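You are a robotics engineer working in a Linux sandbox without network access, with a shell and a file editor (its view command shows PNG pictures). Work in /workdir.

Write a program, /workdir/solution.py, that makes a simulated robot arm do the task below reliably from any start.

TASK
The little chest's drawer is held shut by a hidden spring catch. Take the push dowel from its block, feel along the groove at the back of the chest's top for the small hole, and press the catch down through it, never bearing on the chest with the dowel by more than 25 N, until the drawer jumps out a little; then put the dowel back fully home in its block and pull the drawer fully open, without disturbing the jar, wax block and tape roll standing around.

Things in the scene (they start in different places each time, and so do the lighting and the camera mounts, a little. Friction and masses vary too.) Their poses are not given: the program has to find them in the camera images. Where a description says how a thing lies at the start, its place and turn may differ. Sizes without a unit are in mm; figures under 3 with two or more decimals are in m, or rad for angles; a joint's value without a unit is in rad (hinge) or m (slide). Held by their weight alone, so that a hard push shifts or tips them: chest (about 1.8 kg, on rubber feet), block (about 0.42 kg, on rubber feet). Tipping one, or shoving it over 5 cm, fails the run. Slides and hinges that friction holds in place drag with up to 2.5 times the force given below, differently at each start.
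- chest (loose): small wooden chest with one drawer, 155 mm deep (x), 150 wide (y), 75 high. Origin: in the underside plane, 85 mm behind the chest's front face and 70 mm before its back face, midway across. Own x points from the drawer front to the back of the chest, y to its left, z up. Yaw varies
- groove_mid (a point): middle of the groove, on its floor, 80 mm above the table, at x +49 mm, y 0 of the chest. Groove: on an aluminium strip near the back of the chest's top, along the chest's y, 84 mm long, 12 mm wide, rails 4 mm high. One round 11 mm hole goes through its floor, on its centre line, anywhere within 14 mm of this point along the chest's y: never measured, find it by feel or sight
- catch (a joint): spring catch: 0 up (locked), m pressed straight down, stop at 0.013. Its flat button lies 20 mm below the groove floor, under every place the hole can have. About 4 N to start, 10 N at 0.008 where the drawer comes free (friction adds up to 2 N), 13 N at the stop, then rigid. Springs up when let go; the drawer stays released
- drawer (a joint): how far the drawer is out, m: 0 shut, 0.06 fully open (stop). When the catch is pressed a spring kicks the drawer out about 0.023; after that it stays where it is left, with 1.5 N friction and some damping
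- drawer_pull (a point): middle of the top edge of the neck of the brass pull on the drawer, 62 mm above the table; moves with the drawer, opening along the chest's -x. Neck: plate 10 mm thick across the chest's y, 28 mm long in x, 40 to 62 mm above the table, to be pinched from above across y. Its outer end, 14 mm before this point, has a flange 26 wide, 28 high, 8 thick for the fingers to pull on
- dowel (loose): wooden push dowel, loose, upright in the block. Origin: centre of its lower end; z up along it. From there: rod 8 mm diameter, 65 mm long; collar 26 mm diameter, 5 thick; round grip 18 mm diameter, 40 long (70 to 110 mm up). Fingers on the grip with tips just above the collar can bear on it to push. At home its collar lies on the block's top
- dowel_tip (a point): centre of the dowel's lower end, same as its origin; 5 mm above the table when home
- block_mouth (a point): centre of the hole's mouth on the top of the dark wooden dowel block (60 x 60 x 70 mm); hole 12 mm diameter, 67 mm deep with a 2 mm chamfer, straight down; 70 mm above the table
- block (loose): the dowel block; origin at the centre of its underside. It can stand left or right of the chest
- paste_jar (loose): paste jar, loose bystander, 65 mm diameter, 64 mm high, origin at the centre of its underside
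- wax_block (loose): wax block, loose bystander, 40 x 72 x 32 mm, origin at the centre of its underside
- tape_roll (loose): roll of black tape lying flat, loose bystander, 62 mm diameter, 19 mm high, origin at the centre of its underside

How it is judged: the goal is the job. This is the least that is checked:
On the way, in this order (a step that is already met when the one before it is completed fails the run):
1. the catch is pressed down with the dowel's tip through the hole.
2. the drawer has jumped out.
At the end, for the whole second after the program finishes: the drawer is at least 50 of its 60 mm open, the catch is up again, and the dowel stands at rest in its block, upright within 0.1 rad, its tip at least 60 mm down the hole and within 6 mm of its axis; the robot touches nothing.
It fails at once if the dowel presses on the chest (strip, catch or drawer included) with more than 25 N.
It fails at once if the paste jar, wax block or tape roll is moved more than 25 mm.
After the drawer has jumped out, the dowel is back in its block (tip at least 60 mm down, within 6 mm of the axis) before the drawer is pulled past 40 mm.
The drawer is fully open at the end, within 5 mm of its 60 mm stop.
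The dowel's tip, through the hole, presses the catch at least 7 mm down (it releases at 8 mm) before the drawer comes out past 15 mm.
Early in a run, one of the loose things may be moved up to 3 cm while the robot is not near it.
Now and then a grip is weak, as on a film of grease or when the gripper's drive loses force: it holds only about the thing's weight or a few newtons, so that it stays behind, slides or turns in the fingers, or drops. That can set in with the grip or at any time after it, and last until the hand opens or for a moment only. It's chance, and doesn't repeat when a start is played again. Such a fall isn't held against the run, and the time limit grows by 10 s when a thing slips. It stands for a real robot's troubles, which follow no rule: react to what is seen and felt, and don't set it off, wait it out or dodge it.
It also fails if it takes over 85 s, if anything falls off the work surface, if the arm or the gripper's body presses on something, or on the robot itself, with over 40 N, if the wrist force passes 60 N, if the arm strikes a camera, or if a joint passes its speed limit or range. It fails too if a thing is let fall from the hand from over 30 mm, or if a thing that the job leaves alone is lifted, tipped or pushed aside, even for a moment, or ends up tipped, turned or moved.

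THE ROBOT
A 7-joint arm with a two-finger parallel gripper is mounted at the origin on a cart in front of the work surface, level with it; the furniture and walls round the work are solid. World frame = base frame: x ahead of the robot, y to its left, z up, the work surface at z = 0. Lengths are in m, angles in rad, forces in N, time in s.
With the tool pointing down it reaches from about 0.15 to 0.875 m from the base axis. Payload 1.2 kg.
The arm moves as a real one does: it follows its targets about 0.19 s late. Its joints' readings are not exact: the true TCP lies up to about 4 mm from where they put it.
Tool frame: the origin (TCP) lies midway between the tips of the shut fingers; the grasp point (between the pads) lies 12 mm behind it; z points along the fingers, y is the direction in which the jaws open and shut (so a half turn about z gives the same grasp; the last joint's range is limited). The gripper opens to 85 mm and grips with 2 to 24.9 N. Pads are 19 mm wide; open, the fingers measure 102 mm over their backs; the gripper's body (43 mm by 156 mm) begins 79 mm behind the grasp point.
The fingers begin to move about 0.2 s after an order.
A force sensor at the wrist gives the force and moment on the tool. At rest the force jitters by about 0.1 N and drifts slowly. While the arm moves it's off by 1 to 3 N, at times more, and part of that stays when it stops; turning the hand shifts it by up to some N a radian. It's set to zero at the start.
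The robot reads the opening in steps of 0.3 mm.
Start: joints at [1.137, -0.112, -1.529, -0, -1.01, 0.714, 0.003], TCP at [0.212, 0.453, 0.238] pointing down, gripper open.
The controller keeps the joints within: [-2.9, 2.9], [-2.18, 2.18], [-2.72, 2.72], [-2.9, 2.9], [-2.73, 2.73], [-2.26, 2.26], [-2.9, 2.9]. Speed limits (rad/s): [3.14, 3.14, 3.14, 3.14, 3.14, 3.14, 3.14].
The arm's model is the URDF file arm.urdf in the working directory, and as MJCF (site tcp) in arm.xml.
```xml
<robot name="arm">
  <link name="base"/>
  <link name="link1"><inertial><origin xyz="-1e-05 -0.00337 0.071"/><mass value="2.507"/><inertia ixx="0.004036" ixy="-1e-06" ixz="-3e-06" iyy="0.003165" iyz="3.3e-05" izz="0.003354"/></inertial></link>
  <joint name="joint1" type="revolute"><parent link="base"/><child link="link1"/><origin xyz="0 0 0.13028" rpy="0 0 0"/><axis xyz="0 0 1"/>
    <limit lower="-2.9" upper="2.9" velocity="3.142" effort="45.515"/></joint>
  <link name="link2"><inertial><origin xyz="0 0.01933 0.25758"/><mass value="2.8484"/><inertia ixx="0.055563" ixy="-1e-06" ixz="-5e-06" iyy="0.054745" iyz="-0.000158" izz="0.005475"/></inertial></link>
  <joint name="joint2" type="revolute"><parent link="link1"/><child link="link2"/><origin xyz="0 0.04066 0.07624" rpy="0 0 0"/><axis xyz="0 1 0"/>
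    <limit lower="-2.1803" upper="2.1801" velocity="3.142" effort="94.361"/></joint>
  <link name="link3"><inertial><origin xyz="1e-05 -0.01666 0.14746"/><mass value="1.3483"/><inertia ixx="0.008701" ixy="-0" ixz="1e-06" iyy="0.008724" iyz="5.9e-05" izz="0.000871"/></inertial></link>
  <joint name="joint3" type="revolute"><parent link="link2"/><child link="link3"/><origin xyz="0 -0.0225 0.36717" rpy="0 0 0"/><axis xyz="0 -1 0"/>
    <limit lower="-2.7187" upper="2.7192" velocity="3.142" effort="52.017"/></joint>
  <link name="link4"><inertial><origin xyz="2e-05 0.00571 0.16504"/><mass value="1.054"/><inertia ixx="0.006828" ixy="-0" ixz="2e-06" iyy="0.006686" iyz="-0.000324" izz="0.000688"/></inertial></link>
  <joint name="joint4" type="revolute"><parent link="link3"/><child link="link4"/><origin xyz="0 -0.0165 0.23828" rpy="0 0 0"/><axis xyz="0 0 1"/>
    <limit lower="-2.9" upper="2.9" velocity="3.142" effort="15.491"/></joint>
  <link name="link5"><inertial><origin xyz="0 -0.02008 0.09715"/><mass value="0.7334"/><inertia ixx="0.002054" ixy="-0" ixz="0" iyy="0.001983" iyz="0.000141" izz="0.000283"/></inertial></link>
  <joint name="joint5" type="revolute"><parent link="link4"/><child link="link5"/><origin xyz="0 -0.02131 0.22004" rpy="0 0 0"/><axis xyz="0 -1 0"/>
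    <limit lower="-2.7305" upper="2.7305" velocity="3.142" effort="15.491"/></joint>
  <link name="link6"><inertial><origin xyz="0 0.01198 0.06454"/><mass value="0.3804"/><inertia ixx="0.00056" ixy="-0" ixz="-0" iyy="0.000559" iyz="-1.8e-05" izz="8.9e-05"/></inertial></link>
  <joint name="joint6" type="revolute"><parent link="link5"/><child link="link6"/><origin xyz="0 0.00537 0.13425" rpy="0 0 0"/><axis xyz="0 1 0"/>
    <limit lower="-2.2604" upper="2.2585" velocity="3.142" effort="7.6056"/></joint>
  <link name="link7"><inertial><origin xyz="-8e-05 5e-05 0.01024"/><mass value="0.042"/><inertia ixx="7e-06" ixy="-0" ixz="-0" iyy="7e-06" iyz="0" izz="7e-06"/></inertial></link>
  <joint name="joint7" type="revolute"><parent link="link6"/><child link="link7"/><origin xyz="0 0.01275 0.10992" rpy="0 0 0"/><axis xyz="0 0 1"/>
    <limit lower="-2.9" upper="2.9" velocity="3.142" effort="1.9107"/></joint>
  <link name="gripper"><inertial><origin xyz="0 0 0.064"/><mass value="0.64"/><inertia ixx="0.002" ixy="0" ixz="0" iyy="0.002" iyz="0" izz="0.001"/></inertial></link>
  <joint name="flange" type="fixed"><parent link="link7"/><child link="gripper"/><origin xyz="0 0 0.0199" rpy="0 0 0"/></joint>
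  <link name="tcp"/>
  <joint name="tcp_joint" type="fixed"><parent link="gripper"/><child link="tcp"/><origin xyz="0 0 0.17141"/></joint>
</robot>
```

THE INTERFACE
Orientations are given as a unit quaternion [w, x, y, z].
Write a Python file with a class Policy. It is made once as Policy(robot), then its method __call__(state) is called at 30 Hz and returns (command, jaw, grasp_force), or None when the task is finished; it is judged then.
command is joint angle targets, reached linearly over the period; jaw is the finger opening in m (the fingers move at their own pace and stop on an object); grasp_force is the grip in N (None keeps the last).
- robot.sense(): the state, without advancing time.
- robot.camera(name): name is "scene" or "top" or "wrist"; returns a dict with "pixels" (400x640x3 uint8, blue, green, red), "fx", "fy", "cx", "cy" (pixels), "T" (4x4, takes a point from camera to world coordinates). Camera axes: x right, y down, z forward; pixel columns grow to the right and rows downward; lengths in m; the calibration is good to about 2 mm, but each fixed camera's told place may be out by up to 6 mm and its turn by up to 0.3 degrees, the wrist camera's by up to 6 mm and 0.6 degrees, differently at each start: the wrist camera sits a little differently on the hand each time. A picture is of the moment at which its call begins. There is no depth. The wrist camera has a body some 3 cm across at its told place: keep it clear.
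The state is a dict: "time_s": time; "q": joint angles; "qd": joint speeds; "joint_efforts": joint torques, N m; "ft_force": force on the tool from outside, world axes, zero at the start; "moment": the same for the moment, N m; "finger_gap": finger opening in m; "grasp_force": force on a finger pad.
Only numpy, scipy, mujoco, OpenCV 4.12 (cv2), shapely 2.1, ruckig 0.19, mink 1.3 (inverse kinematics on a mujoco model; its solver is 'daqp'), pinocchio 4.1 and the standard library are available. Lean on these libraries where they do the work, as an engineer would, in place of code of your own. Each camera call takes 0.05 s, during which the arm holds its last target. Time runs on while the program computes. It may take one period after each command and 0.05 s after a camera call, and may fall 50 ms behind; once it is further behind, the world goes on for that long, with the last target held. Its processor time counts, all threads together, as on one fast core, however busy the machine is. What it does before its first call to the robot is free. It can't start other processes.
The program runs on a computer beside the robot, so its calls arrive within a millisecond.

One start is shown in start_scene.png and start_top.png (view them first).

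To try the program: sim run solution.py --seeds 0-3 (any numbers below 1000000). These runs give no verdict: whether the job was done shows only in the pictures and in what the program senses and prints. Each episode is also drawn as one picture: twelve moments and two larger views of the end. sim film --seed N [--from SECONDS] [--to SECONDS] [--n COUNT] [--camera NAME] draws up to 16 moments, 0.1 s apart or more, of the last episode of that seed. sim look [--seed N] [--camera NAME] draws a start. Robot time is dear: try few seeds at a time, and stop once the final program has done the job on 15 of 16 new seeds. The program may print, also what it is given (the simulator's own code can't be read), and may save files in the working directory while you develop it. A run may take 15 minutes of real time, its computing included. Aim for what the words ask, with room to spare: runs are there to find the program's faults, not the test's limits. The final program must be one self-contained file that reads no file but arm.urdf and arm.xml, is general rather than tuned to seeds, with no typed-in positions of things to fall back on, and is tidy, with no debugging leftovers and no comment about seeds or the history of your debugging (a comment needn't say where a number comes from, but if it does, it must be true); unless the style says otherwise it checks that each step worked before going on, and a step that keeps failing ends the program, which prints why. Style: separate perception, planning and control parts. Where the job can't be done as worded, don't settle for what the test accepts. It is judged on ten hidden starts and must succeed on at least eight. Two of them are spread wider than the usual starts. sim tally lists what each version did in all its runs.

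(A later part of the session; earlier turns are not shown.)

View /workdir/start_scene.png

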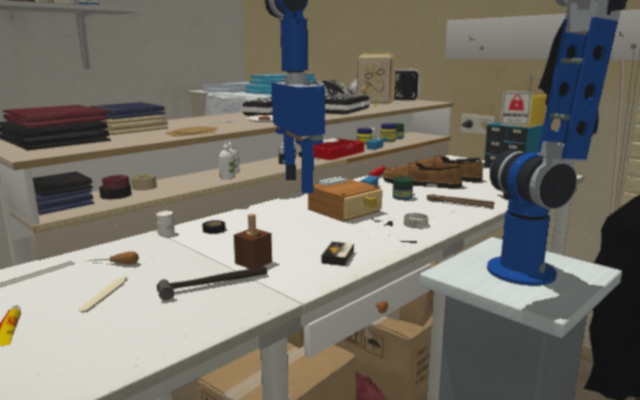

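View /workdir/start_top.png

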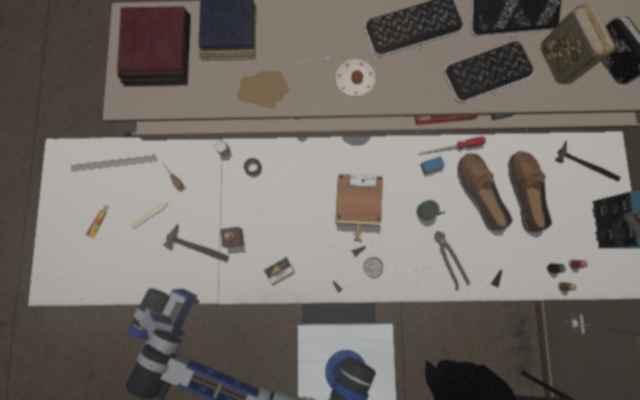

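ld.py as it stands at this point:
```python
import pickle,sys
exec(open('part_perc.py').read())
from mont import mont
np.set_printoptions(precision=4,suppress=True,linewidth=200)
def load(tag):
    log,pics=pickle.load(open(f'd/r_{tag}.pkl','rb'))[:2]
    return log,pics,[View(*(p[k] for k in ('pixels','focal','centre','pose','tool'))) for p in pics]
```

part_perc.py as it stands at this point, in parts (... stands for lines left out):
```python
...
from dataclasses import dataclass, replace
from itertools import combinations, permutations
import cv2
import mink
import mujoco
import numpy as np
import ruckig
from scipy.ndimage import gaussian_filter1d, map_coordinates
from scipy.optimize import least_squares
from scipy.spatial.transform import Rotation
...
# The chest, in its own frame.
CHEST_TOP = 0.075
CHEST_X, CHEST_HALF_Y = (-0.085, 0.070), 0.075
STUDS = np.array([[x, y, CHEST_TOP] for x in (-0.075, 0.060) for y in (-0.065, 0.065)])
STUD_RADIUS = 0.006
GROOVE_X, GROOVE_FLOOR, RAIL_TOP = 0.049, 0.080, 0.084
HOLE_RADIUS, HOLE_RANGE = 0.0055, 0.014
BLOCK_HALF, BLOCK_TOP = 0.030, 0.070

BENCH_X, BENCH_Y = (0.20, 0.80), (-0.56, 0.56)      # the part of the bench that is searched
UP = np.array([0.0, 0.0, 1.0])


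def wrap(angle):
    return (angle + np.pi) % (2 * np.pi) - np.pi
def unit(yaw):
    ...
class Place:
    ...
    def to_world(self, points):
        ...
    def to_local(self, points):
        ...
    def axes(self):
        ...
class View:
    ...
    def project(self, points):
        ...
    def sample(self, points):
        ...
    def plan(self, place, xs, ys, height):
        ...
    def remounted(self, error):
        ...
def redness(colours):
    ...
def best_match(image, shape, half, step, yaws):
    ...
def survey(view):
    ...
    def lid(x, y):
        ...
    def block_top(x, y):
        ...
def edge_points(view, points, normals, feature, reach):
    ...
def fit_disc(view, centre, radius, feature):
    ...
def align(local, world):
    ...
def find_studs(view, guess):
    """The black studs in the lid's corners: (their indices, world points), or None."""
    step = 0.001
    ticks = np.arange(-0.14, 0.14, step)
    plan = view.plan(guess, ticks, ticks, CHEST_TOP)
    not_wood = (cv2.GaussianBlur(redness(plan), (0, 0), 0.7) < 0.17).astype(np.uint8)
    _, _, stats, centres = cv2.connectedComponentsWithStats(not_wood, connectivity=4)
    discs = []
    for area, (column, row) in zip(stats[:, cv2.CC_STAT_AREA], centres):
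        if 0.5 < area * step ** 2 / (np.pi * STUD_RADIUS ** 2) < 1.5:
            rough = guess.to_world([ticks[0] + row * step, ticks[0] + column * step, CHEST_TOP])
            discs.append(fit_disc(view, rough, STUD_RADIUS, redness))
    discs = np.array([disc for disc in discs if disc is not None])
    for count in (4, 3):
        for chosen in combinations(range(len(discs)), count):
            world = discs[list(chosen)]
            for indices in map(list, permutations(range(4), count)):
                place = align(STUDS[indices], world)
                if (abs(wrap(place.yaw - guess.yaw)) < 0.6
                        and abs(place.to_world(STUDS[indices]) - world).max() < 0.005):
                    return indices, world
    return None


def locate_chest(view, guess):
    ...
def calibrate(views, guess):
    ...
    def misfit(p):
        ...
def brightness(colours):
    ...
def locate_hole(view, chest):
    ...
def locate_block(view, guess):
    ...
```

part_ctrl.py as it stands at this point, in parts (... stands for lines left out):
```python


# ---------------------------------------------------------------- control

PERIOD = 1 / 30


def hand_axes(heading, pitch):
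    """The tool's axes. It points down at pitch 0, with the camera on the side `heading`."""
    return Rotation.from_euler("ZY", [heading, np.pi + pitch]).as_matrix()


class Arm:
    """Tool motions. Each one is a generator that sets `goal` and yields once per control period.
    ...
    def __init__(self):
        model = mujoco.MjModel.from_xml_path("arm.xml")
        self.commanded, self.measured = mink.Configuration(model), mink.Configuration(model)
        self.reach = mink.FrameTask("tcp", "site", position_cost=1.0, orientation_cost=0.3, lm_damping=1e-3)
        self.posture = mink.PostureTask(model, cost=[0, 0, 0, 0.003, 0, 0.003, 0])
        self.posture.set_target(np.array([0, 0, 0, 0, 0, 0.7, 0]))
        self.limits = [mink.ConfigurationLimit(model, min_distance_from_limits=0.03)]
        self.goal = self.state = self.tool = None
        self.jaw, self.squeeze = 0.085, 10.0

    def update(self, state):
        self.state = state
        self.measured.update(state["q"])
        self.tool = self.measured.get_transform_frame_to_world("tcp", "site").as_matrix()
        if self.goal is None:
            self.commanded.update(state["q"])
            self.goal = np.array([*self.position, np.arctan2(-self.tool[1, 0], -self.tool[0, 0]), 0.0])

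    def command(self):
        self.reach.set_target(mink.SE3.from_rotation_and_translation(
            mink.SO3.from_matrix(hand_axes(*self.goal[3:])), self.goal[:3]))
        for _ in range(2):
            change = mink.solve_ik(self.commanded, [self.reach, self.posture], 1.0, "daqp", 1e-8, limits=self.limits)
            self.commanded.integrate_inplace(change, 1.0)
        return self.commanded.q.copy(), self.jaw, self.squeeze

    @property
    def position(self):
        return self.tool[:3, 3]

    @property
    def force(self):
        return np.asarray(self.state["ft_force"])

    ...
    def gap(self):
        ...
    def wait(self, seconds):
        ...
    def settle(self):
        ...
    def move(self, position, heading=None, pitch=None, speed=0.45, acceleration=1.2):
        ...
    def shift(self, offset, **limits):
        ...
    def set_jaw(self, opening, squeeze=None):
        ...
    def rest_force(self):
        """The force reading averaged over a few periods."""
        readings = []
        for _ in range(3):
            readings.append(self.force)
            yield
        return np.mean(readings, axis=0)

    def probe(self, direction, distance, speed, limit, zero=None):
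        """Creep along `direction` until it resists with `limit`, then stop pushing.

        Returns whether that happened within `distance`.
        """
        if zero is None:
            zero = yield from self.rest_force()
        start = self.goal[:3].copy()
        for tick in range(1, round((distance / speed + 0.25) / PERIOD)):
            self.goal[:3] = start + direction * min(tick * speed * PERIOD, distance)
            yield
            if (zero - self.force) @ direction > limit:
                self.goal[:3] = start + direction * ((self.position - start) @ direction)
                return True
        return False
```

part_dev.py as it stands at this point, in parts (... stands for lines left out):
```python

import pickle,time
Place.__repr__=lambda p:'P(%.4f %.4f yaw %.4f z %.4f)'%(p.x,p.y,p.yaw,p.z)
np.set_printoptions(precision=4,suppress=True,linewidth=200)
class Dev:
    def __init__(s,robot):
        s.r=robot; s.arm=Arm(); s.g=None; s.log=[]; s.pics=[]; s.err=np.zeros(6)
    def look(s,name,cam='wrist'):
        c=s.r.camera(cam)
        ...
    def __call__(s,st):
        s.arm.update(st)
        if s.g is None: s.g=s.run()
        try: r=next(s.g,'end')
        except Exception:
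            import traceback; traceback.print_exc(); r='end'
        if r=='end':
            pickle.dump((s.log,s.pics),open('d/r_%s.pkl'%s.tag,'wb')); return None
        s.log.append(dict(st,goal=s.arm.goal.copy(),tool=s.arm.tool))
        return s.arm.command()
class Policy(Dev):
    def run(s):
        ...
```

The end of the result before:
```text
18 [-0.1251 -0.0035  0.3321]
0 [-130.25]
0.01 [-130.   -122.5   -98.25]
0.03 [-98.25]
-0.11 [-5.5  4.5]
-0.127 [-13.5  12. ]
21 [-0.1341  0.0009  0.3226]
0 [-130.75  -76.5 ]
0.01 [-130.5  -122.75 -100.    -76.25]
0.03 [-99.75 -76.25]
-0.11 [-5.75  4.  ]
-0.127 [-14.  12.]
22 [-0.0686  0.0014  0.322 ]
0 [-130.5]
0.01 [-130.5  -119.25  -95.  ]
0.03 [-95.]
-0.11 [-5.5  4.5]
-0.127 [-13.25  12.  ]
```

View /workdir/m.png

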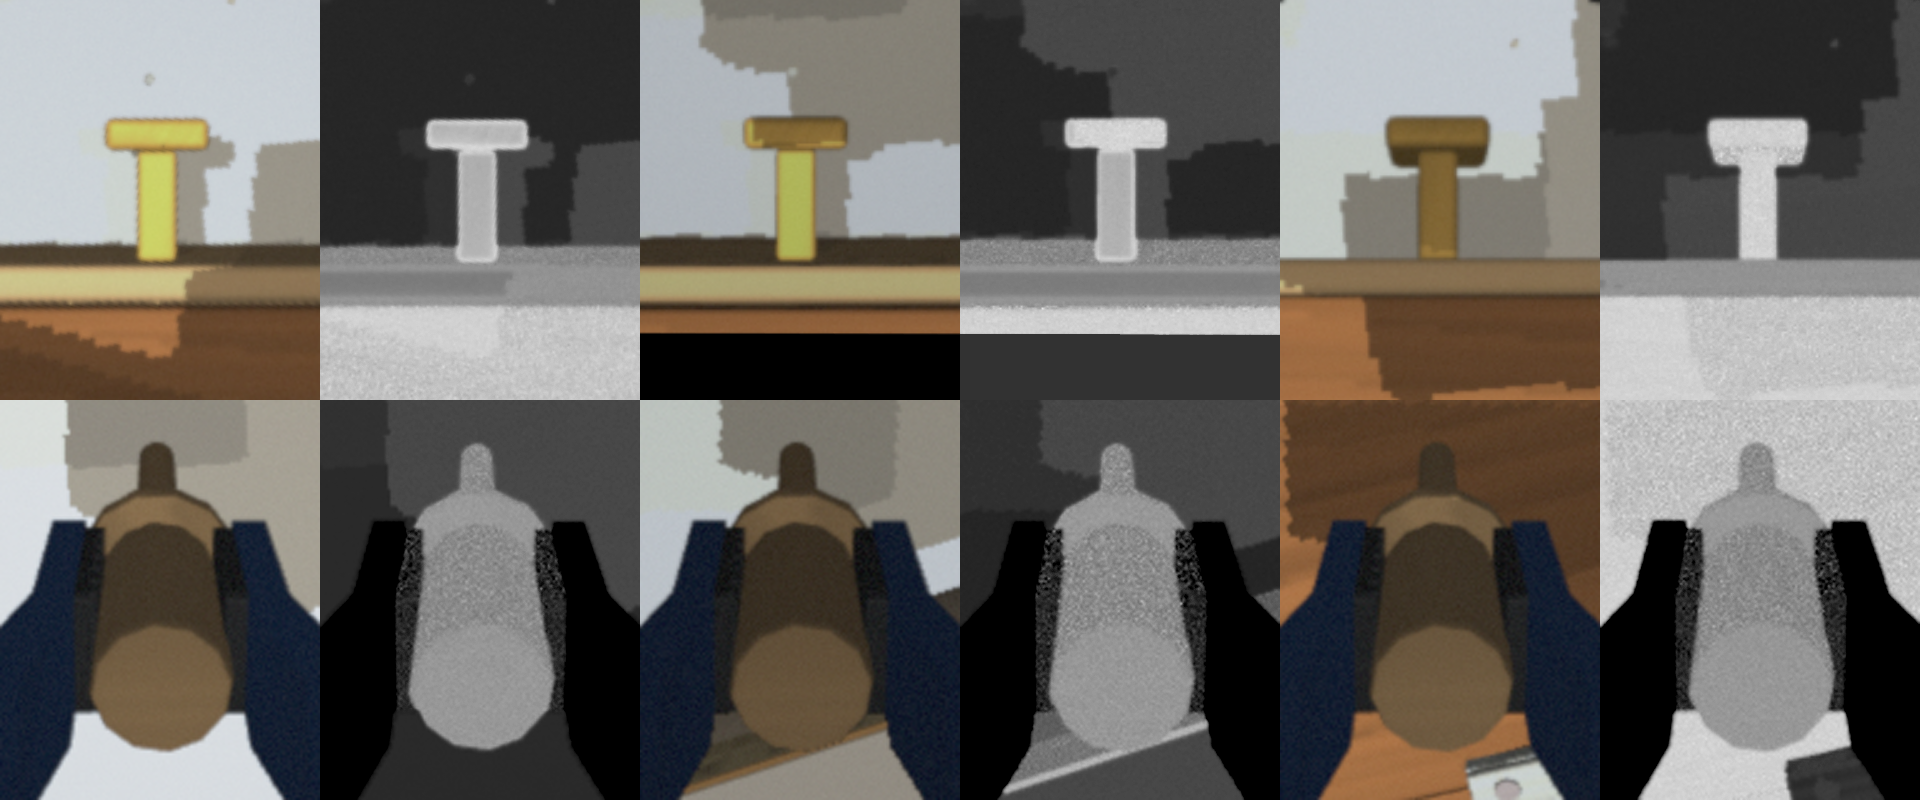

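```bash
cd /workdir; python3 - <<'E'
s=open('part_perc.py').read()
s=s.replace("BLOCK_HALF, BLOCK_TOP = 0.030, 0.070\n","""BUTTON_TOP = 0.060
PULL_X, PULL_TOP = -0.109, 0.062                    # middle of the pull's neck, drawer shut
DRAWER_TRAVEL = 0.060

BLOCK_HALF, BLOCK_TOP = 0.030, 0.070

# The dowel: radii, and heights above its tip.
ROD_RADIUS, COLLAR_RADIUS, GRIP_RADIUS = 0.004, 0.013, 0.009
COLLAR_FOOT, COLLAR_TOP, DOWEL_LENGTH = 0.065, 0.070, 0.110
HOME_HEIGHT = BLOCK_TOP - COLLAR_FOOT               # of the tip, with the dowel home
""")
s+='''

def locate_pull(view, chest):
    """The middle of the top of the pull's neck, in the chest's frame, or None."""
    step = 0.0005
    xs, ys = PULL_X + np.arange(-DRAWER_TRAVEL - 0.036, 0.036, step), np.arange(-0.036, 0.036, step)
    brass = np.clip(redness(view.plan(chest, xs, ys, PULL_TOP)) / 0.3, 0, 1)

    def tee(x, y):
        return (x > 0) & (abs(y) < 0.005) | (x > -0.008) & (x <= 0) & (abs(y) < 0.013)

    score, row, column, _ = best_match(brass, tee, 36, step, [0])
    return np.array([xs[row] + 0.014, ys[column], PULL_TOP]) if score > 0.5 else None


def outline_of_dowel(view, tips, axes):
    """Pixels on the dowel's rims and flanks, with normals, for many poses seen from the grip's end."""
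    across = np.cross(axes, view.pose[:3, 3] - tips)
    across /= np.linalg.norm(across, axis=1, keepdims=True)
    towards = np.cross(across, axes)
    rims = ([(0, ROD_RADIUS, angle) for angle in np.radians([-70, -45, -20, -7, 7, 20, 45, 70])]
            + [(COLLAR_FOOT, COLLAR_RADIUS, angle) for angle in np.radians([-45, -25, -8, 8, 25, 45])]
            + [(COLLAR_TOP, GRIP_RADIUS, angle) for angle in np.radians([-40, -15, 15, 40])]
            + [(DOWEL_LENGTH, 0.98 * GRIP_RADIUS, angle) for angle in np.radians(np.arange(0, 360, 20))])
    height, radius, angle = (column[:, None] for column in np.array(rims).T)
    points = tips[:, None] + height * axes[:, None] + radius * (
        np.cos(angle) * towards[:, None] + np.sin(angle) * across[:, None])
    ahead = points + 1e-4 * (np.cos(angle) * across[:, None] - np.sin(angle) * towards[:, None])
    pixels = view.project(points)
    tangents = view.project(ahead) - pixels
    return pixels, tangents[..., ::-1] * [1, -1] / np.linalg.norm(tangents, axis=2, keepdims=True)


def dowel_support(view, tips, axes, blur):
    """For each pose, the share of the dowel's outline that lies on edges in the picture."""
    smooth = cv2.GaussianBlur(np.log(view.pixels.astype(np.float32) + 15), (0, 0), blur)
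    pixels, normals = (a.astype(np.float32) for a in outline_of_dowel(view, tips, axes))
    inner, outer = (cv2.remap(smooth, pixels + side * blur * normals, None, cv2.INTER_LINEAR,
                              borderMode=cv2.BORDER_REPLICATE) for side in (-1, 1))
    contrast = np.linalg.norm(outer - inner, axis=2)
    return (contrast / (contrast + 0.25)).mean(axis=1)


def grid(*ticks):
    return np.stack(np.meshgrid(*ticks, indexing="ij"), axis=-1).reshape(-1, len(ticks))


@dataclass(frozen=True)
class Hold:
    """How the dowel lies between the pads: its tip in the tool frame and its lean about the jaw axis."""
    tip: np.ndarray
    lean: float


SEATED = Hold(COLLAR_TOP * UP, 0.0)


def locate_in_hand(view, expected):
    """How the dowel lies in the fingers: (Hold, support)."""
    def axis(lean):
        return np.stack([np.sin(lean), np.zeros_like(lean), np.cos(lean)], axis=-1)

    pivot = 0.082                                   # from the tip to the pads, about
    best = np.array([*(expected.tip - pivot * axis(expected.lean))[::2], expected.lean])
    for spans, steps, blur in (((0.006, 0.021, 0.48), (0.0015, 0.003, 0.04), 2.5),
                               ((0.002, 0.004, 0.05), (0.0005, 0.001, 0.01), 1.2),
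                               ((0.0006, 0.001, 0.012), (0.0002, 0.0005, 0.003), 1.0)):
        poses = best + grid(*(np.arange(-span, span + step / 2, step) for span, step in zip(spans, steps)))
        tips = poses[:, :2] @ [[1, 0, 0], [0, 0, 1]] + pivot * axis(poses[:, 2])
        turn, origin = view.tool[:3, :3], view.tool[:3, 3]
        support = dowel_support(view, tips @ turn.T + origin, -axis(poses[:, 2]) @ turn.T, blur)
        best = poses[support.argmax()]
    return Hold(tips[support.argmax()], best[2]), support.max()
'''
open('part_perc.py','w').write(s)
E
python3 - <<'E'
from ld import *
import time
log,pics,V=load(307310)
ch=Place(.6053,-.0055,-.1166,0)
for i in (18,21,22): print(locate_pull(V[i],ch))
for i in range(9,21):
    t=time.time(); print(i,locate_in_hand(V[i],SEATED),time.time()-t)
E
```

```text
[-0.1085 -0.001   0.062 ]
[-0.109 -0.001  0.062]
[-0.1085 -0.0005  0.062 ]
9 (Hold(tip=array([0.0085, 0.    , 0.0643]), lean=np.float64(0.13299999999999967)), np.float32(0.48822704)) 0.04512357711791992
10 (Hold(tip=array([0.0024, 0.    , 0.079 ]), lean=np.float64(-0.006000000000000217)), np.float32(0.6251249)) 0.04294610023498535
11 (Hold(tip=array([0.0025, 0.    , 0.078 ]), lean=np.float64(-2.185751579730777e-16)), np.float32(0.6855167)) 0.048001766204833984
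12 (Hold(tip=array([0.002, 0.   , 0.077]), lean=np.float64(-2.185751579730777e-16)), np.float32(0.6327298)) 0.04396843910217285
13 (Hold(tip=array([0.0022, 0.    , 0.0775]), lean=np.float64(-2.185751579730777e-16)), np.float32(0.6281427)) 0.04677009582519531
14 (Hold(tip=array([0.0021, 0.    , 0.0775]), lean=np.float64(-1.8388068845354155e-16)), np.float32(0.601545)) 0.04335761070251465
15 (Hold(tip=array([0.0052, 0.    , 0.0785]), lean=np.float64(0.022999999999999812)), np.float32(0.6518967)) 0.04407787322998047
16 (Hold(tip=array([0.0053, 0.    , 0.0765]), lean=np.float64(0.032999999999999814)), np.float32(0.633496)) 0.04317951202392578
17 (Hold(tip=array([0.0022, 0.    , 0.0775]), lean=np.float64(-2.185751579730777e-16)), np.float32(0.6305775)) 0.05383801460266113
18 (Hold(tip=array([0.0028, 0.    , 0.079 ]), lean=np.float64(-0.0030000000000002178)), np.float32(0.5365864)) 0.044034719467163086
19 (Hold(tip=array([0.0024, 0.    , 0.079 ]), lean=np.float64(-0.006000000000000217)), np.float32(0.6548343)) 0.040552377700805664
20 (Hold(tip=array([0.0237, 0.    , 0.0896]), lean=np.float64(0.36599999999999966)), np.float32(0.38401058)) 0.04167366027832031
```

```bash
cd /workdir; cat >> ld.py <<'E'
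def overlay(v,holds,box=(190,350,260,388),k=5):
    p=cv2.resize(v.pixels[box[0]:box[1],box[2]:box[3]],None,fx=k,fy=k,interpolation=cv2.INTER_CUBIC)
    p=cv2.convertScaleAbs(p,alpha=1.5)
    for h,c in zip(holds,((0,255,0),(0,0,255))):
        ax=np.array([np.sin(h.lean),0,np.cos(h.lean)])
        px,n=outline_of_dowel(v,(v.tool[:3,:3]@h.tip+v.tool[:3,3])[None],(-v.tool[:3,:3]@ax)[None])
        for u in px[0]: cv2.circle(p,tuple(int(a) for a in (u-[box[2],box[0]]+.5)*k),2,c,-1)
    return p
E
python3 - <<'E'
from ld import *
log,pics,V=load(307310)
mont([overlay(V[i],[SEATED,locate_in_hand(V[i],SEATED)[0]]) for i in (11,16)])
E
```

View /workdir/m.png

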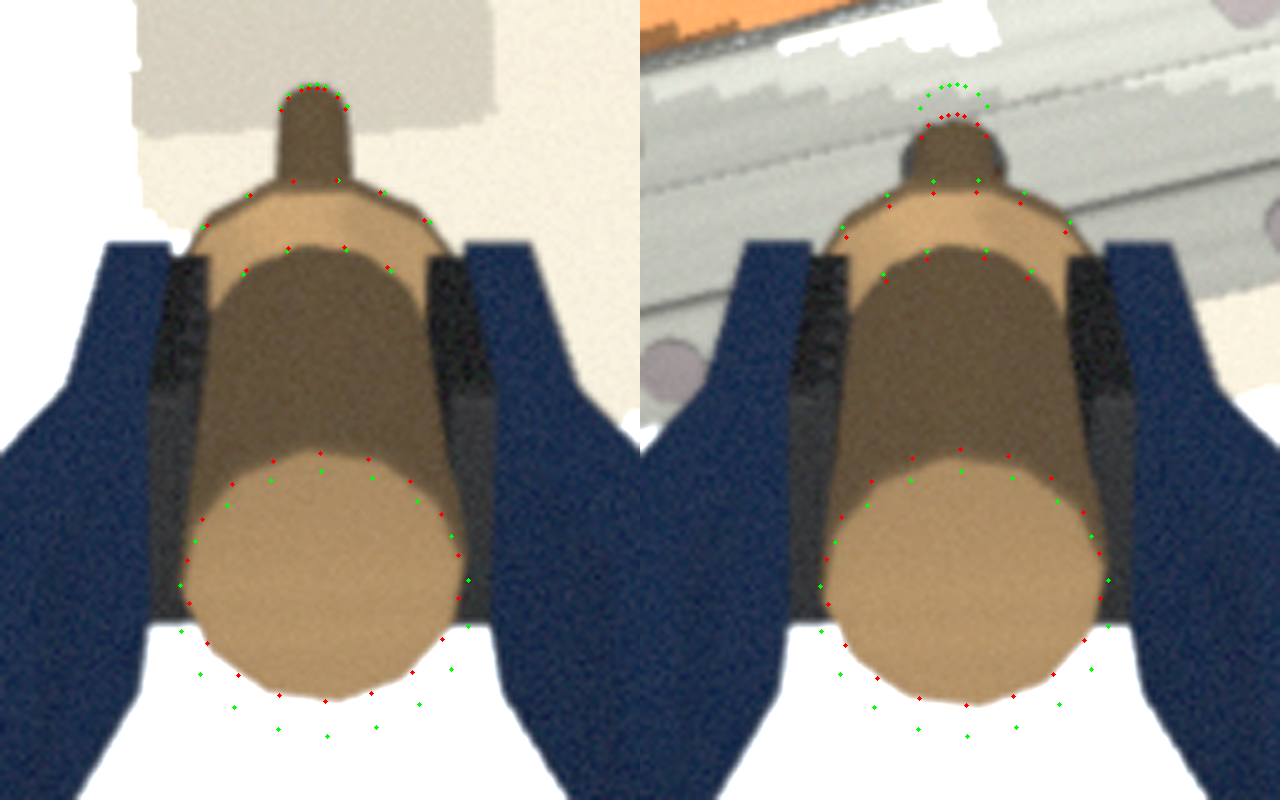

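```bash
cd /workdir; python3 - <<'E'
from ld import *
log,pics,V=load(307310)
out=[]
for i,box in ((7,(40,200,260,388)),(8,(190,350,260,388)),(9,(190,350,260,388)),(20,(130,290,260,388))):
    v=V[i]; tip=v.tool[:3,:3].T@(np.array([.5372,.1673,.005])-v.tool[:3,3]); print(tip)
    out.append(overlay(v,[Hold(tip,0.)],box,4))
mont(out,4)
# scale check: free stud spacing
views=[V[i] for i in (3,4,5,13,14,17)]
g=Place(.6053,-.0055,-.1166,0)
S=[(v,)+find_studs(v,g) for v in views]
M=np.linalg.inv(V[3].tool)@V[3].pose
def mis(p):
    return np.concatenate([(replace(v,pose=v.tool@M).remounted(p[:6]).project(Place(*p[6:9]).to_world(STUDS[i]*[p[9],p[10],1]))-v.project(w)).ravel() for v,i,w in S])
f=least_squares(lambda p:np.r_[mis(p),p[5]*100],[0]*6+[g.x,g.y,g.yaw,1,1]);print(f.x,f.fun.std())
E
```

View /workdir/m.png

```text
[-0.0664 -0.0002  0.1244]
[-0.0003  0.0001  0.0779]
[-0.     -0.0002  0.0706]
[ 0.0001 -0.0001  0.1454]
[-0.0011  0.007   0.0001  0.0066 -0.0005 -0.004   0.6054 -0.0054 -0.1127  1.0012  1.0005] 0.15641239634521018
```

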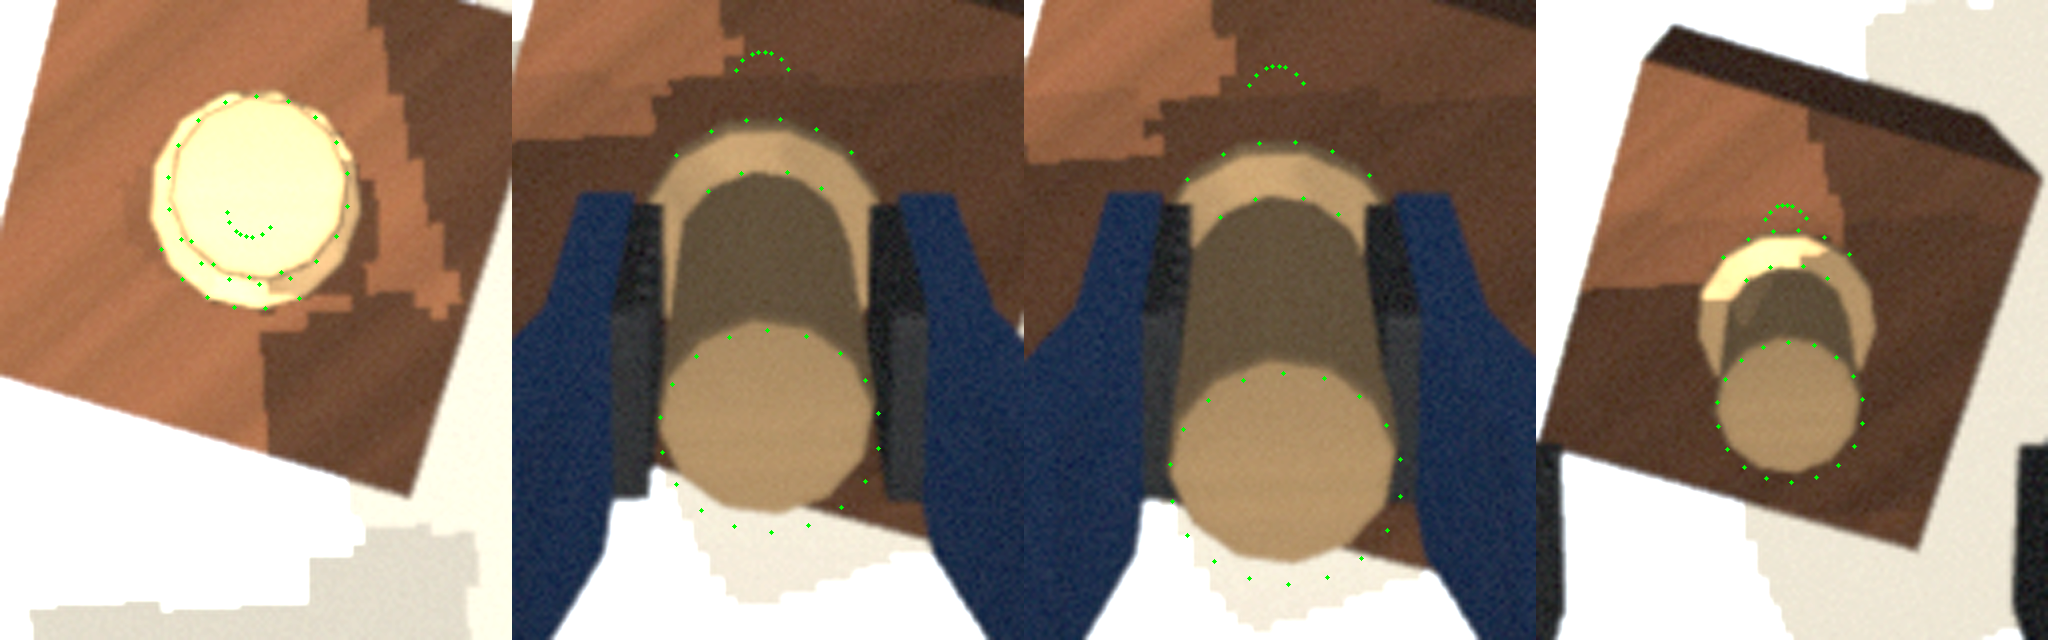

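```bash
cd /workdir; python3 - <<'E'
s=open('part_perc.py').read()
s=s.replace("(DOWEL_LENGTH, 0.98 * GRIP_RADIUS, angle)","(END_HEIGHT, END_RADIUS, angle)")
s=s.replace("HOME_HEIGHT =","END_HEIGHT, END_RADIUS = 0.108, 0.0086              # the grip's end face as it shows in pictures\nHOME_HEIGHT =")
s=s.replace("""        best = poses[support.argmax()]
    return Hold(tips[support.argmax()], best[2]), support.max()""","""        winner = np.argmax(support - 15 * abs(poses[:, 0]))     # the pads tend to keep it central
        best = poses[winner]
    return Hold(tips[winner], best[2]), support[winner]""")
s=s.replace("for count in (4, 3):","for count in (4, 3, 2):")
s=s.replace("""                if (abs(wrap(place.yaw - guess.yaw)) < 0.6
""","""                if (abs(wrap(place.yaw - guess.yaw)) < 0.6
                        and np.hypot(place.x - guess.x, place.y - guess.y) < 0.06
""")
open('part_perc.py','w').write(s)

s=open('part_ctrl.py').read()
s=s.replace("""self.limits = [mink.ConfigurationLimit(model, min_distance_from_limits=0.03)]""","""self.limits = [mink.ConfigurationLimit(model, min_distance_from_limits=0.03),
                       mink.VelocityLimit(model, {f"joint{n}": JOINT_SPEED for n in range(1, 8)})]""")
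s=s.replace("PERIOD = 1 / 30\n","PERIOD = 1 / 30\nJOINT_SPEED = 2.4\nMAX_TURN = 2.8          # of the hand's heading away from the arm's own direction\n")
a=s.index("    def command(self)"); b=s.index("    @property")
s=s[:a]+'''    def command(self):
        heading = bearing(self.goal) + np.clip(self.goal[3] - bearing(self.goal), -MAX_TURN, MAX_TURN)
        self.reach.set_target(mink.SE3.from_rotation_and_translation(
            mink.SO3.from_matrix(hand_axes(heading, self.goal[4])), self.goal[:3]))
        for _ in range(2):
            speeds = mink.solve_ik(self.commanded, [self.reach, self.posture], PERIOD / 2, "daqp", 1e-8,
                                   limits=self.limits)
            self.commanded.integrate_inplace(speeds, PERIOD / 2)
        return self.commanded.q.copy(), self.jaw, self.squeeze

'''+s[b:]
s=s.replace("def hand_axes","def bearing(point):\n    return np.arctan2(point[1], point[0])\n\n\ndef hand_axes")
a=s.index("    def probe(")
s=s[:a]+'''    def probe(self, direction, distance, speed, limit, zero):
        """Creep along `direction` until the tool has gone `distance` or is resisted with `limit`.

        Forces count from the reading `zero`. Returns whether it was the force that stopped it.
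        """
        start, origin = self.goal[:3].copy(), self.position.copy()
        for tick in range(1, round((distance + 0.015) / speed / PERIOD)):
            self.goal[:3] = start + direction * tick * speed * PERIOD
            yield
            blocked = (zero - self.force) @ direction > limit
            if blocked or (self.position - origin) @ direction >= distance:
                break
        self.goal[:3] = start + direction * ((self.position - start) @ direction)
        return blocked
'''
open('part_ctrl.py','w').write(s)
E
cat > part_job.py <<'E'


# ---------------------------------------------------------------- planning

CAMERA_OFFSET = 0.0665      # of the wrist camera from the tool's axis
CARRY_HEIGHT = 0.110        # of the dowel's tip on the move
PRESS_DEPTH, PRESS_FORCE = 0.011, 16.0
FIRM = 24.0
TRIES = 3


class Failure(Exception):
    """A step has kept failing, and the job is given up."""


class Job:
    """The steps of the task, as generators that drive the arm."""

    def __init__(self, robot, arm):
        self.robot, self.arm = robot, arm
        self.mount_error = np.zeros(6)
        self.chest = self.block = self.hold = None
        self.hole_sightings = []
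        self.side = 1

    def run(self):
        yield from self.find_things()
        yield from self.calibrate_camera()
        yield from self.take_dowel()
        yield from self.release_catch()
        yield from self.return_dowel()
        yield from self.open_drawer()

    def picture(self, camera):
        shot = self.robot.camera(camera)
        view = View(shot["pixels"], np.array([shot["fx"], shot["fy"]]), np.array([shot["cx"], shot["cy"]]),
                    np.asarray(shot["T"]), self.arm.tool)
        return view.remounted(self.mount_error) if camera == "wrist" else view

    def look_from(self, position, heading):
        yield from self.arm.move(position, heading)
        yield from self.arm.settle()
        return self.picture("wrist")

    def work_heading(self, point):
        """The heading that keeps the camera on the robot's side, away from the shelf."""
        return bearing(point) + self.side * MAX_TURN

    def find_things(self):
        for _ in range(TRIES):
            self.chest, self.block = survey(self.picture("top"))
            if self.chest and self.block:
                self.side = -1 if self.chest.y > 0 else 1
                return
            yield from self.arm.wait(0.5)
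        raise Failure("the top camera does not show the chest and the block")

    def calibrate_camera(self):
        """Turn the hand over the chest until the latest views agree; the chest may be moved meanwhile."""
        self.arm.jaw = 0.045
        views = []
        for turn, height in zip((0, 0.33, 0.67, 1, 0.6, 0.2, 0.6, 1), (0.25, 0.18) * 4):
            middle = self.chest.to_world(STUDS.mean(axis=0) * [1, 1, 0])
            heading = bearing(middle) + self.side * turn * MAX_TURN
            views.append((yield from self.look_from(middle + height * UP, heading)))
            for recent in (views[-4:], views[-3:]) if len(views) >= 4 else ():
                result = calibrate(recent, self.chest)
                self.note('cal',result)
                if result is not None and result[2] < 0.4:
                    self.mount_error, self.chest, _ = result
                    self.block = replace(self.block, z=self.chest.z)
                    for view in recent:
                        self.sight_hole(view.remounted(self.mount_error))
                    return
        raise Failure("the wrist camera's views of the chest do not agree")

    def sight_hole(self, view):
        chest = locate_chest(view, self.chest)
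        if chest is not None:
            self.chest = chest
            hole = locate_hole(view, chest)
            self.note('hole',chest,hole)
            if hole is not None:
                self.hole_sightings.append(hole)
        return chest is not None

    def sight_block(self, height):
        """Put the camera straight above the block and measure its place."""
        for _ in range(TRIES + 1):
            spot = self.block.to_world(height * UP)
            heading = self.work_heading(spot)
            view = yield from self.look_from(spot - CAMERA_OFFSET * unit(heading), heading)
            block = locate_block(view, self.block)
            self.note('block',block)
            if block is not None:
                self.block = block
                if np.linalg.norm(block.to_local(view.pose[:3, 3])[:2]) < BLOCK_HALF - 0.005:
                    return view
        raise Failure("the wrist camera does not show the block")

    def take_dowel(self):
        arm = self.arm
        for _ in range(TRIES):
            yield from self.sight_block(0.135)
            collar = self.block.to_world((HOME_HEIGHT + COLLAR_TOP) * UP)
            yield from arm.move(collar + 0.055 * UP)
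            yield from arm.move(collar + 0.007 * UP, speed=0.12, acceleration=0.6)
            yield from arm.set_jaw(0.0205)
            zero = yield from arm.rest_force()
            seated = yield from arm.probe(-UP, 0.013, 0.01, 2.0, zero)
            self.note('seated',seated,arm.position-collar,arm.force-zero)
            self.height_error = arm.position[2] - collar[2]
            yield from arm.set_jaw(0.0, FIRM)
            self.picture('wrist')
            yield from arm.shift((CARRY_HEIGHT - HOME_HEIGHT) * UP, speed=0.15, acceleration=0.4)
            if arm.gap > 0.012:
                return
            self.note('STAYED')
            arm.jaw = 0.045
        raise Failure("the dowel does not come with the hand")

    def check_hold(self, view):
        self.hold, support = locate_in_hand(view, SEATED)
        self.note('hold',self.hold,support,self.arm.gap,self.arm.state['grasp_force'])
        if self.arm.gap < 0.012:
            raise Failure('DROPPED')
        self.hold = SEATED

    def hand_for_tip(self, tip, heading):
        return tip + self.height_error * UP - hand_axes(heading, 0) @ self.hold.tip

    def release_catch(self):
        arm = self.arm
        self.hold = SEATED
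        for _ in range(TRIES):
            groove = self.chest.to_world([GROOVE_X, 0, CARRY_HEIGHT])
            heading = self.work_heading(groove)
            view = yield from self.look_from(self.hand_for_tip(groove - 0.025 * unit(heading), heading), heading)
            self.check_hold(view)
            if not self.sight_hole(view):
                continue
            hole = self.chest.to_world(np.median(self.hole_sightings, axis=0))
            level = self.hand_for_tip(hole, heading)
            yield from arm.move(level + 0.009 * UP, speed=0.1, acceleration=0.5)
            yield from arm.settle()
            zero = yield from arm.rest_force()
            blocked = yield from arm.probe(-UP, 0.016, 0.015, 3.0, zero)
            self.note('enter',blocked,arm.position-level,arm.force-zero)
            if not blocked:
                bottom = level[2] - GROOVE_FLOOR + BUTTON_TOP - PRESS_DEPTH
                yield from arm.probe(-UP, 0.011, 0.025, 5.0, zero)
                blocked = yield from arm.probe(-UP, arm.position[2] - bottom, 0.01, PRESS_FORCE, zero)
                self.note('press',blocked,arm.position-level,arm.force-zero)
            yield from arm.move(level + (CARRY_HEIGHT - GROOVE_FLOOR) * UP, speed=0.12, acceleration=0.4)
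            over_pull = self.chest.to_world([PULL_X - 0.02, 0, arm.goal[2]])
            view = yield from self.look_from(over_pull - 0.03 * unit(heading), heading)
            self.check_hold(view)
            pull = locate_pull(view, self.chest)
            self.note('pull',pull)
            if pull is not None and PULL_X - pull[0] > 0.008:
                return
        raise Failure("the drawer does not jump out")

    def return_dowel(self):
        arm = self.arm
        view = yield from self.sight_block(CARRY_HEIGHT + COLLAR_TOP)
        self.check_hold(view)
        level = self.hand_for_tip(self.block.to_world(BLOCK_TOP * UP), arm.goal[3])
        yield from arm.move(level + 0.007 * UP, speed=0.15, acceleration=0.6)
        yield from arm.settle()
        zero = yield from arm.rest_force()
        blocked = yield from arm.probe(-UP, 0.014, 0.02, 3.0, zero)
        self.note('enter',blocked,arm.position-level,arm.force-zero)
        if not blocked:
            yield from arm.probe(-UP, 0.047, 0.045, 6.0, zero)
            blocked = yield from arm.probe(-UP, 0.016, 0.012, 3.0, zero)
            self.note('home',blocked,arm.position-level,arm.force-zero)
        yield from arm.set_jaw(0.045)
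        yield from self.look_from(arm.goal[:3] + 0.06 * UP, None)

    def sight_pull(self):
        spot = self.chest.to_world([PULL_X - 0.04, 0, 0.14])
        view = yield from self.look_from(spot - 0.02 * unit(self.chest.yaw), self.chest.yaw)
        pull = locate_pull(view, self.chest)
        self.note('pull',pull)
        return pull

    def open_drawer(self):
        arm = self.arm
        for _ in range(TRIES + 1):
            pull = yield from self.sight_pull()
            if pull is None:
                continue
            remaining = DRAWER_TRAVEL - (PULL_X - pull[0])
            if remaining < 0.0025:
                return
            out = -unit(self.chest.yaw)
            top = self.chest.to_world(pull) + 0.001 * out + self.height_error * UP
            yield from arm.move(top + 0.03 * UP)
            yield from arm.move(top - 0.017 * UP, speed=0.1, acceleration=0.5)
            yield from arm.settle()
            self.picture('wrist')
            yield from arm.set_jaw(0.0, FIRM)
            zero = yield from arm.rest_force()
            self.note('grip',arm.gap,zero)
            yield from arm.probe(out, remaining - 0.008, 0.03, 9.0, zero)
            self.note('drag',arm.force-zero)
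            b=yield from arm.probe(out, 0.014, 0.008, 7.0, zero)
            self.note('stop',b,arm.force-zero,self.chest.to_local(arm.position))
            yield from arm.set_jaw(0.045)
            yield from arm.shift(0.04 * UP)
        raise Failure("the drawer does not open fully")

    def note(self,*a): pass


class Policy:
    def __init__(self, robot):
        self.arm = Arm()
        self.job = Job(robot, self.arm)
        self.steps = self.job.run()

    def __call__(self, state):
        self.arm.update(state)
        try:
            next(self.steps)
        except StopIteration:
            return None
        except Failure as failure:
            print(f"Giving up: {failure}.")
            return None
        return self.arm.command()
E
cat > part_dev.py <<'E'


import pickle,time,traceback,os
np.set_printoptions(precision=4,suppress=True,linewidth=200)
Place.__repr__=lambda p:'P(%.4f %.4f yaw %.4f z %.4f)'%(p.x,p.y,p.yaw,p.z)
Hold.__repr__=lambda h:'H(%.1f %.1f lean %.3f)'%(h.tip[0]*1e3,h.tip[2]*1e3,h.lean)
LOG=[];PICS=[]
_pic=Job.picture
def pic(s,cam):
    v=_pic(s,cam); PICS.append(dict(vars(v),name=cam,t=s.arm.state['time_s'])); return v
Job.picture=pic
Job.note=lambda s,*a:print('%.1f #%d'%(s.arm.state['time_s'],len(PICS)-1),*a)
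_P=Policy
class Policy(_P):
    def __call__(s,st):
        try: r=_P.__call__(s,st)
        except Exception: traceback.print_exc(); r=None
        LOG.append(dict(st,goal=s.arm.goal.copy(),tool=s.arm.tool,jaw=s.arm.jaw))
        if r is None:
            tag='%d'%(PICS[0]['pose'][0,3]*1e6); print('tag',tag)
            g=[l['grasp_force'] for l in LOG if l['jaw']==0 and l['finger_gap']<0.0185 and l['finger_gap']>0.009]
            print('weak ticks',sum(x<15 for x in g))
            pickle.dump((LOG,PICS),open('d/r_%s.pkl'%tag,'wb'))
        return r
E
cat part_perc.py part_ctrl.py part_job.py part_dev.py > dev.py; sim run dev.py --seeds 0-3
```

```text
seed 0: ran (41.74 s, 0.11 s of it while the program computed)
  peaks (forces smoothed over 0.04 s; joint_speed as a share of its limit): {'wrist_N': 15.26, 'joint_speed': 0.75}
  printed:
    6.6 #4 cal (array([-0.0181, -0.0006,  0.0038,  0.0247,  0.0705,  0.0322]), P(0.6658 -0.0997 yaw -0.2522 z 0.0019), np.float64(4.058461465759716))
    6.6 #4 cal (array([-0.0008, -0.0022,  0.0017,  0.005 ,  0.0016,  0.0004]), P(0.6595 -0.1031 yaw -0.2434 z 0.0006), np.float64(0.08187817985379658))
    6.6 #4 hole P(0.6594 -0.1031 yaw -0.2435 z 0.0006) [ 0.0487 -0.0029  0.08  ]
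    6.6 #4 hole P(0.6595 -0.1032 yaw -0.2434 z 0.0006) None
    6.6 #4 hole P(0.6594 -0.1031 yaw -0.2433 z 0.0006) None
    8.4 #5 block P(0.5217 -0.3130 yaw 0.1823 z 0.0006)
    11.5 #5 seated True [0.0001 0.0001 0.    ] [-0.264   0.0251  2.2966]
    14.7 #7 hold H(0.6 70.0 lean 0.007) 0.3511372 0.017442 33.245377194325556
    14.7 #7 hole P(0.6593 -0.1033 yaw -0.2416 z 0.0006) [ 0.0487 -0.0031  0.08  ]
    17.2 #7 enter False [-0.0002 -0.001  -0.0073] [-0.0904 -0.6313  0.4241]
    20.4 #7 press True [ 0.0023 -0.0011 -0.0272] [-2.181   0.1487 16.1091]
    22.7 #8 hold H(20.5 93.3 lean 0.258) 0.3777401 0.017442 23.999911844730377
    22.7 #8 pull [-0.1305  0.      0.062 ]
    24.5 #9 block P(0.5215 -0.3133 yaw 0.1802 z 0.0006)
    24.5 #9 hold H(25.6 84.4 lean 0.317) 0.3774323 0.017442 23.99989664554596
    26.7 #9 enter False [ 0.0002 -0.0001 -0.0074] [-0.3227 -0.0616 -0.4513]
    28.6 #9 home True [ 0.0001 -0.0002 -0.0582] [0.4407 0.0408 3.45  ]
    32.7 #11 pull [-0.13   0.     0.062]
    35.3 #12 grip 0.009792 [ 0.9415 -0.928  -0.0022]
    36.5 #12 drag [ 3.2845 -0.2591  0.5423]
    38.1 #12 stop True [ 7.7095  1.0964 -4.1155] [-0.1687  0.0005  0.0451]
    40.4 #13 pull [-0.168  0.     0.062]
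    tag 330924
    weak ticks 5
seed 1: ran (42.66 s, 0.09 s of it while the program computed)
  peaks (forces smoothed over 0.04 s; joint_speed as a share of its limit): {'wrist_N': 12.73, 'joint_speed': 0.57}
  printed:
    6.3 #4 cal (array([-0.0146,  0.0139, -0.0036,  0.0651,  0.083 ,  0.0052]), P(0.5449 0.1029 yaw 0.2321 z 0.0006), np.float64(5.9248627076749125))
    6.3 #4 cal (array([ 0.0023, -0.0019,  0.0015,  0.003 ,  0.0092,  0.0019]), P(0.5530 0.1047 yaw 0.2225 z 0.0005), np.float64(0.10901085814323098))
    6.3 #4 hole P(0.5529 0.1046 yaw 0.2224 z 0.0005) [0.0488 0.0064 0.08  ]
    6.3 #4 hole P(0.5530 0.1046 yaw 0.2228 z 0.0005) [0.0486 0.0061 0.08  ]
    6.3 #4 hole P(0.5529 0.1046 yaw 0.2222 z 0.0005) None
    8.4 #5 block P(0.5821 -0.3038 yaw -0.0739 z 0.0005)
    11.5 #5 seated True [0.0001 0.     0.0002] [ 0.0274 -0.0005  2.3173]
    15.0 #7 hold H(0.2 71.0 lean 0.003) 0.47415107 0.017442 30.975623661652207
    15.0 #7 hole P(0.5527 0.1046 yaw 0.2215 z 0.0005) [0.0486 0.006  0.08  ]
    17.6 #7 enter False [ 0.0001 -0.     -0.007 ] [ 0.4934  0.3033 -0.2439]
    20.2 #7 press False [ 0.0012  0.0004 -0.0311] [-1.1729 -0.0346 11.2356]
    22.6 #8 hold H(-0.2 70.0 lean 0.003) 0.3273315 0.017442 30.905076814815402
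    22.6 #8 pull [-0.13   -0.0005  0.062 ]
    24.5 #9 block P(0.5824 -0.3038 yaw -0.0732 z 0.0005)
    24.5 #9 hold H(0.2 71.0 lean 0.003) 0.40368104 0.017442 30.905060973018408
    27.0 #9 enter False [ 0.0001 -0.0001 -0.0073] [-0.5426 -0.0728  0.2083]
    29.4 #9 home True [ 0.0001 -0.0002 -0.0649] [-0.2087  0.017   3.5278]
    34.0 #11 pull [-0.1295  0.      0.062 ]
    36.5 #12 grip 0.009792 [-0.5589  0.0264  0.3142]
    37.8 #12 drag [ 4.0836  0.606  -2.5457]
    39.0 #12 stop True [ 7.1617  0.8473 -4.2184] [-0.1688 -0.0002  0.0453]
    41.3 #13 pull [-0.168  0.     0.062]
    tag 330700
    weak ticks 2
seed 2: ran (41.38 s, 0.07 s of it while the program computed)
  peaks (forces smoothed over 0.04 s; joint_speed as a share of its limit): {'wrist_N': 12.46, 'joint_speed': 0.76}
  printed:
    6.5 #4 cal (array([ 0.0014, -0.0039, -0.0002, -0.0002, -0.008 , -0.0019]), P(0.6438 -0.0053 yaw -0.2138 z 0.0002), np.float64(0.20457242220382418))
    6.5 #4 hole P(0.6438 -0.0053 yaw -0.2137 z 0.0002) [0.0489 0.0119 0.08  ]
    6.5 #4 hole P(0.6435 -0.0054 yaw -0.2138 z 0.0002) [0.0487 0.012  0.08  ]
    6.5 #4 hole P(0.6438 -0.0055 yaw -0.2139 z 0.0002) [0.0485 0.0123 0.08  ]
    6.5 #4 hole P(0.6434 -0.0051 yaw -0.2130 z 0.0002) [0.0491 0.012  0.08  ]
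    8.2 #5 block P(0.4286 -0.1938 yaw -0.3645 z 0.0002)
    11.2 #5 seated True [-0.     -0.0001  0.0006] [ 0.1949 -0.1299  2.5335]
    14.5 #7 hold H(0.6 71.0 lean 0.007) 0.56772405 0.017442 31.79234180599451
    14.5 #7 hole P(0.6434 -0.0044 yaw -0.2121 z 0.0002) [0.0488 0.012  0.08  ]
    17.0 #7 enter False [ 0.      0.0001 -0.0073] [-0.1116 -0.3456 -0.4742]
    19.9 #7 press False [ 0.0011 -0.0001 -0.0312] [-2.0103 -0.0844 10.5894]
    22.1 #8 hold H(27.1 80.4 lean 0.337) 0.44692454 0.017442 31.696714125573635
    22.1 #8 pull [-0.1305 -0.001   0.062 ]
    23.8 #9 block P(0.4286 -0.1942 yaw -0.3626 z 0.0002)
    23.8 #9 hold H(0.8 71.5 lean 0.010) 0.6261593 0.017442 31.696904953569174
    26.0 #9 enter False [ 0.0003  0.     -0.0072] [ 0.2372 -0.4123 -0.251 ]
    28.3 #9 home True [ 0.0003 -0.0002 -0.0649] [-0.0301 -0.0289  3.1834]
    32.4 #11 pull [-0.13   -0.0015  0.062 ]
    35.0 #12 grip 0.009792 [-0.2652 -0.6595 -0.3442]
    36.2 #12 drag [2.8555 0.856  0.9693]
    37.7 #12 stop True [ 7.4591  0.7229 -3.817 ] [-0.1688 -0.0014  0.0457]
    40.0 #13 pull [-0.168  -0.0015  0.062 ]
    tag 316972
    weak ticks 2
seed 3: ran (41.91 s, 0.07 s of it while the program computed)
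  peaks (forces smoothed over 0.04 s; joint_speed as a share of its limit): {'wrist_N': 12.98, 'joint_speed': 0.57}
  printed:
    6.5 #4 cal (array([-0.0008, -0.0004,  0.0036,  0.0001,  0.0061,  0.0018]), P(0.6829 0.0198 yaw 0.0362 z 0.0008), np.float64(0.2206161028009717))
    6.5 #4 hole P(0.6827 0.0197 yaw 0.0358 z 0.0008) [0.0488 0.0025 0.08  ]
    6.5 #4 hole P(0.6825 0.0200 yaw 0.0370 z 0.0008) [0.0486 0.0021 0.08  ]
    6.5 #4 hole P(0.6829 0.0199 yaw 0.0360 z 0.0008) [0.0485 0.0021 0.08  ]
    6.5 #4 hole P(0.6825 0.0198 yaw 0.0365 z 0.0008) [0.0491 0.0024 0.08  ]
    8.3 #5 block P(0.4595 -0.2454 yaw -0.2757 z 0.0008)
    11.4 #5 seated True [-0.     -0.     -0.0002] [0.1387 0.2678 2.0367]
    14.7 #7 hold H(0.6 71.0 lean 0.007) 0.49348158 0.017442 31.835204735398293
    14.7 #7 hole P(0.6821 0.0203 yaw 0.0360 z 0.0008) [0.0488 0.0022 0.08  ]
    17.3 #7 enter False [ 0.0001 -0.001  -0.0074] [ 0.0323  0.0224 -0.7433]
    20.1 #7 press False [ 0.0011 -0.0002 -0.0311] [-2.207   0.7997 11.0852]
    22.3 #8 hold H(25.8 80.8 lean 0.320) 0.2965616 0.017442 30.864230319857597
    22.3 #8 pull [-0.13  -0.001  0.062]
    24.0 #9 block P(0.4597 -0.2455 yaw -0.2752 z 0.0008)
    24.0 #9 hold H(0.6 71.0 lean 0.007) 0.5028262 0.017442 30.86416058242321
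    26.3 #9 enter False [ 0.0003 -0.0002 -0.007 ] [0.1171 0.0368 0.1084]
    28.6 #9 home True [ 0.0002 -0.0001 -0.0649] [ 0.2213 -0.0786  3.995 ]
    33.1 #11 pull [-0.129 -0.001  0.062]
    35.7 #12 grip 0.009792 [ 0.1816 -0.6222 -0.2508]
    37.0 #12 drag [ 4.1156  0.6585 -0.7214]
    38.2 #12 stop True [ 6.9901  1.468  -3.2538] [-0.1683 -0.0008  0.0449]
    40.6 #13 pull [-0.168 -0.001  0.062]
    tag 332223
    weak ticks 2
seed 0 drawn, picture: /workdir/pics/film_14_0.png
seed 1 drawn, picture: /workdir/pics/film_14_1.png
seed 2 drawn, picture: /workdir/pics/film_14_2.png
seed 3 drawn, picture: /workdir/pics/film_14_3.png
4 run
```

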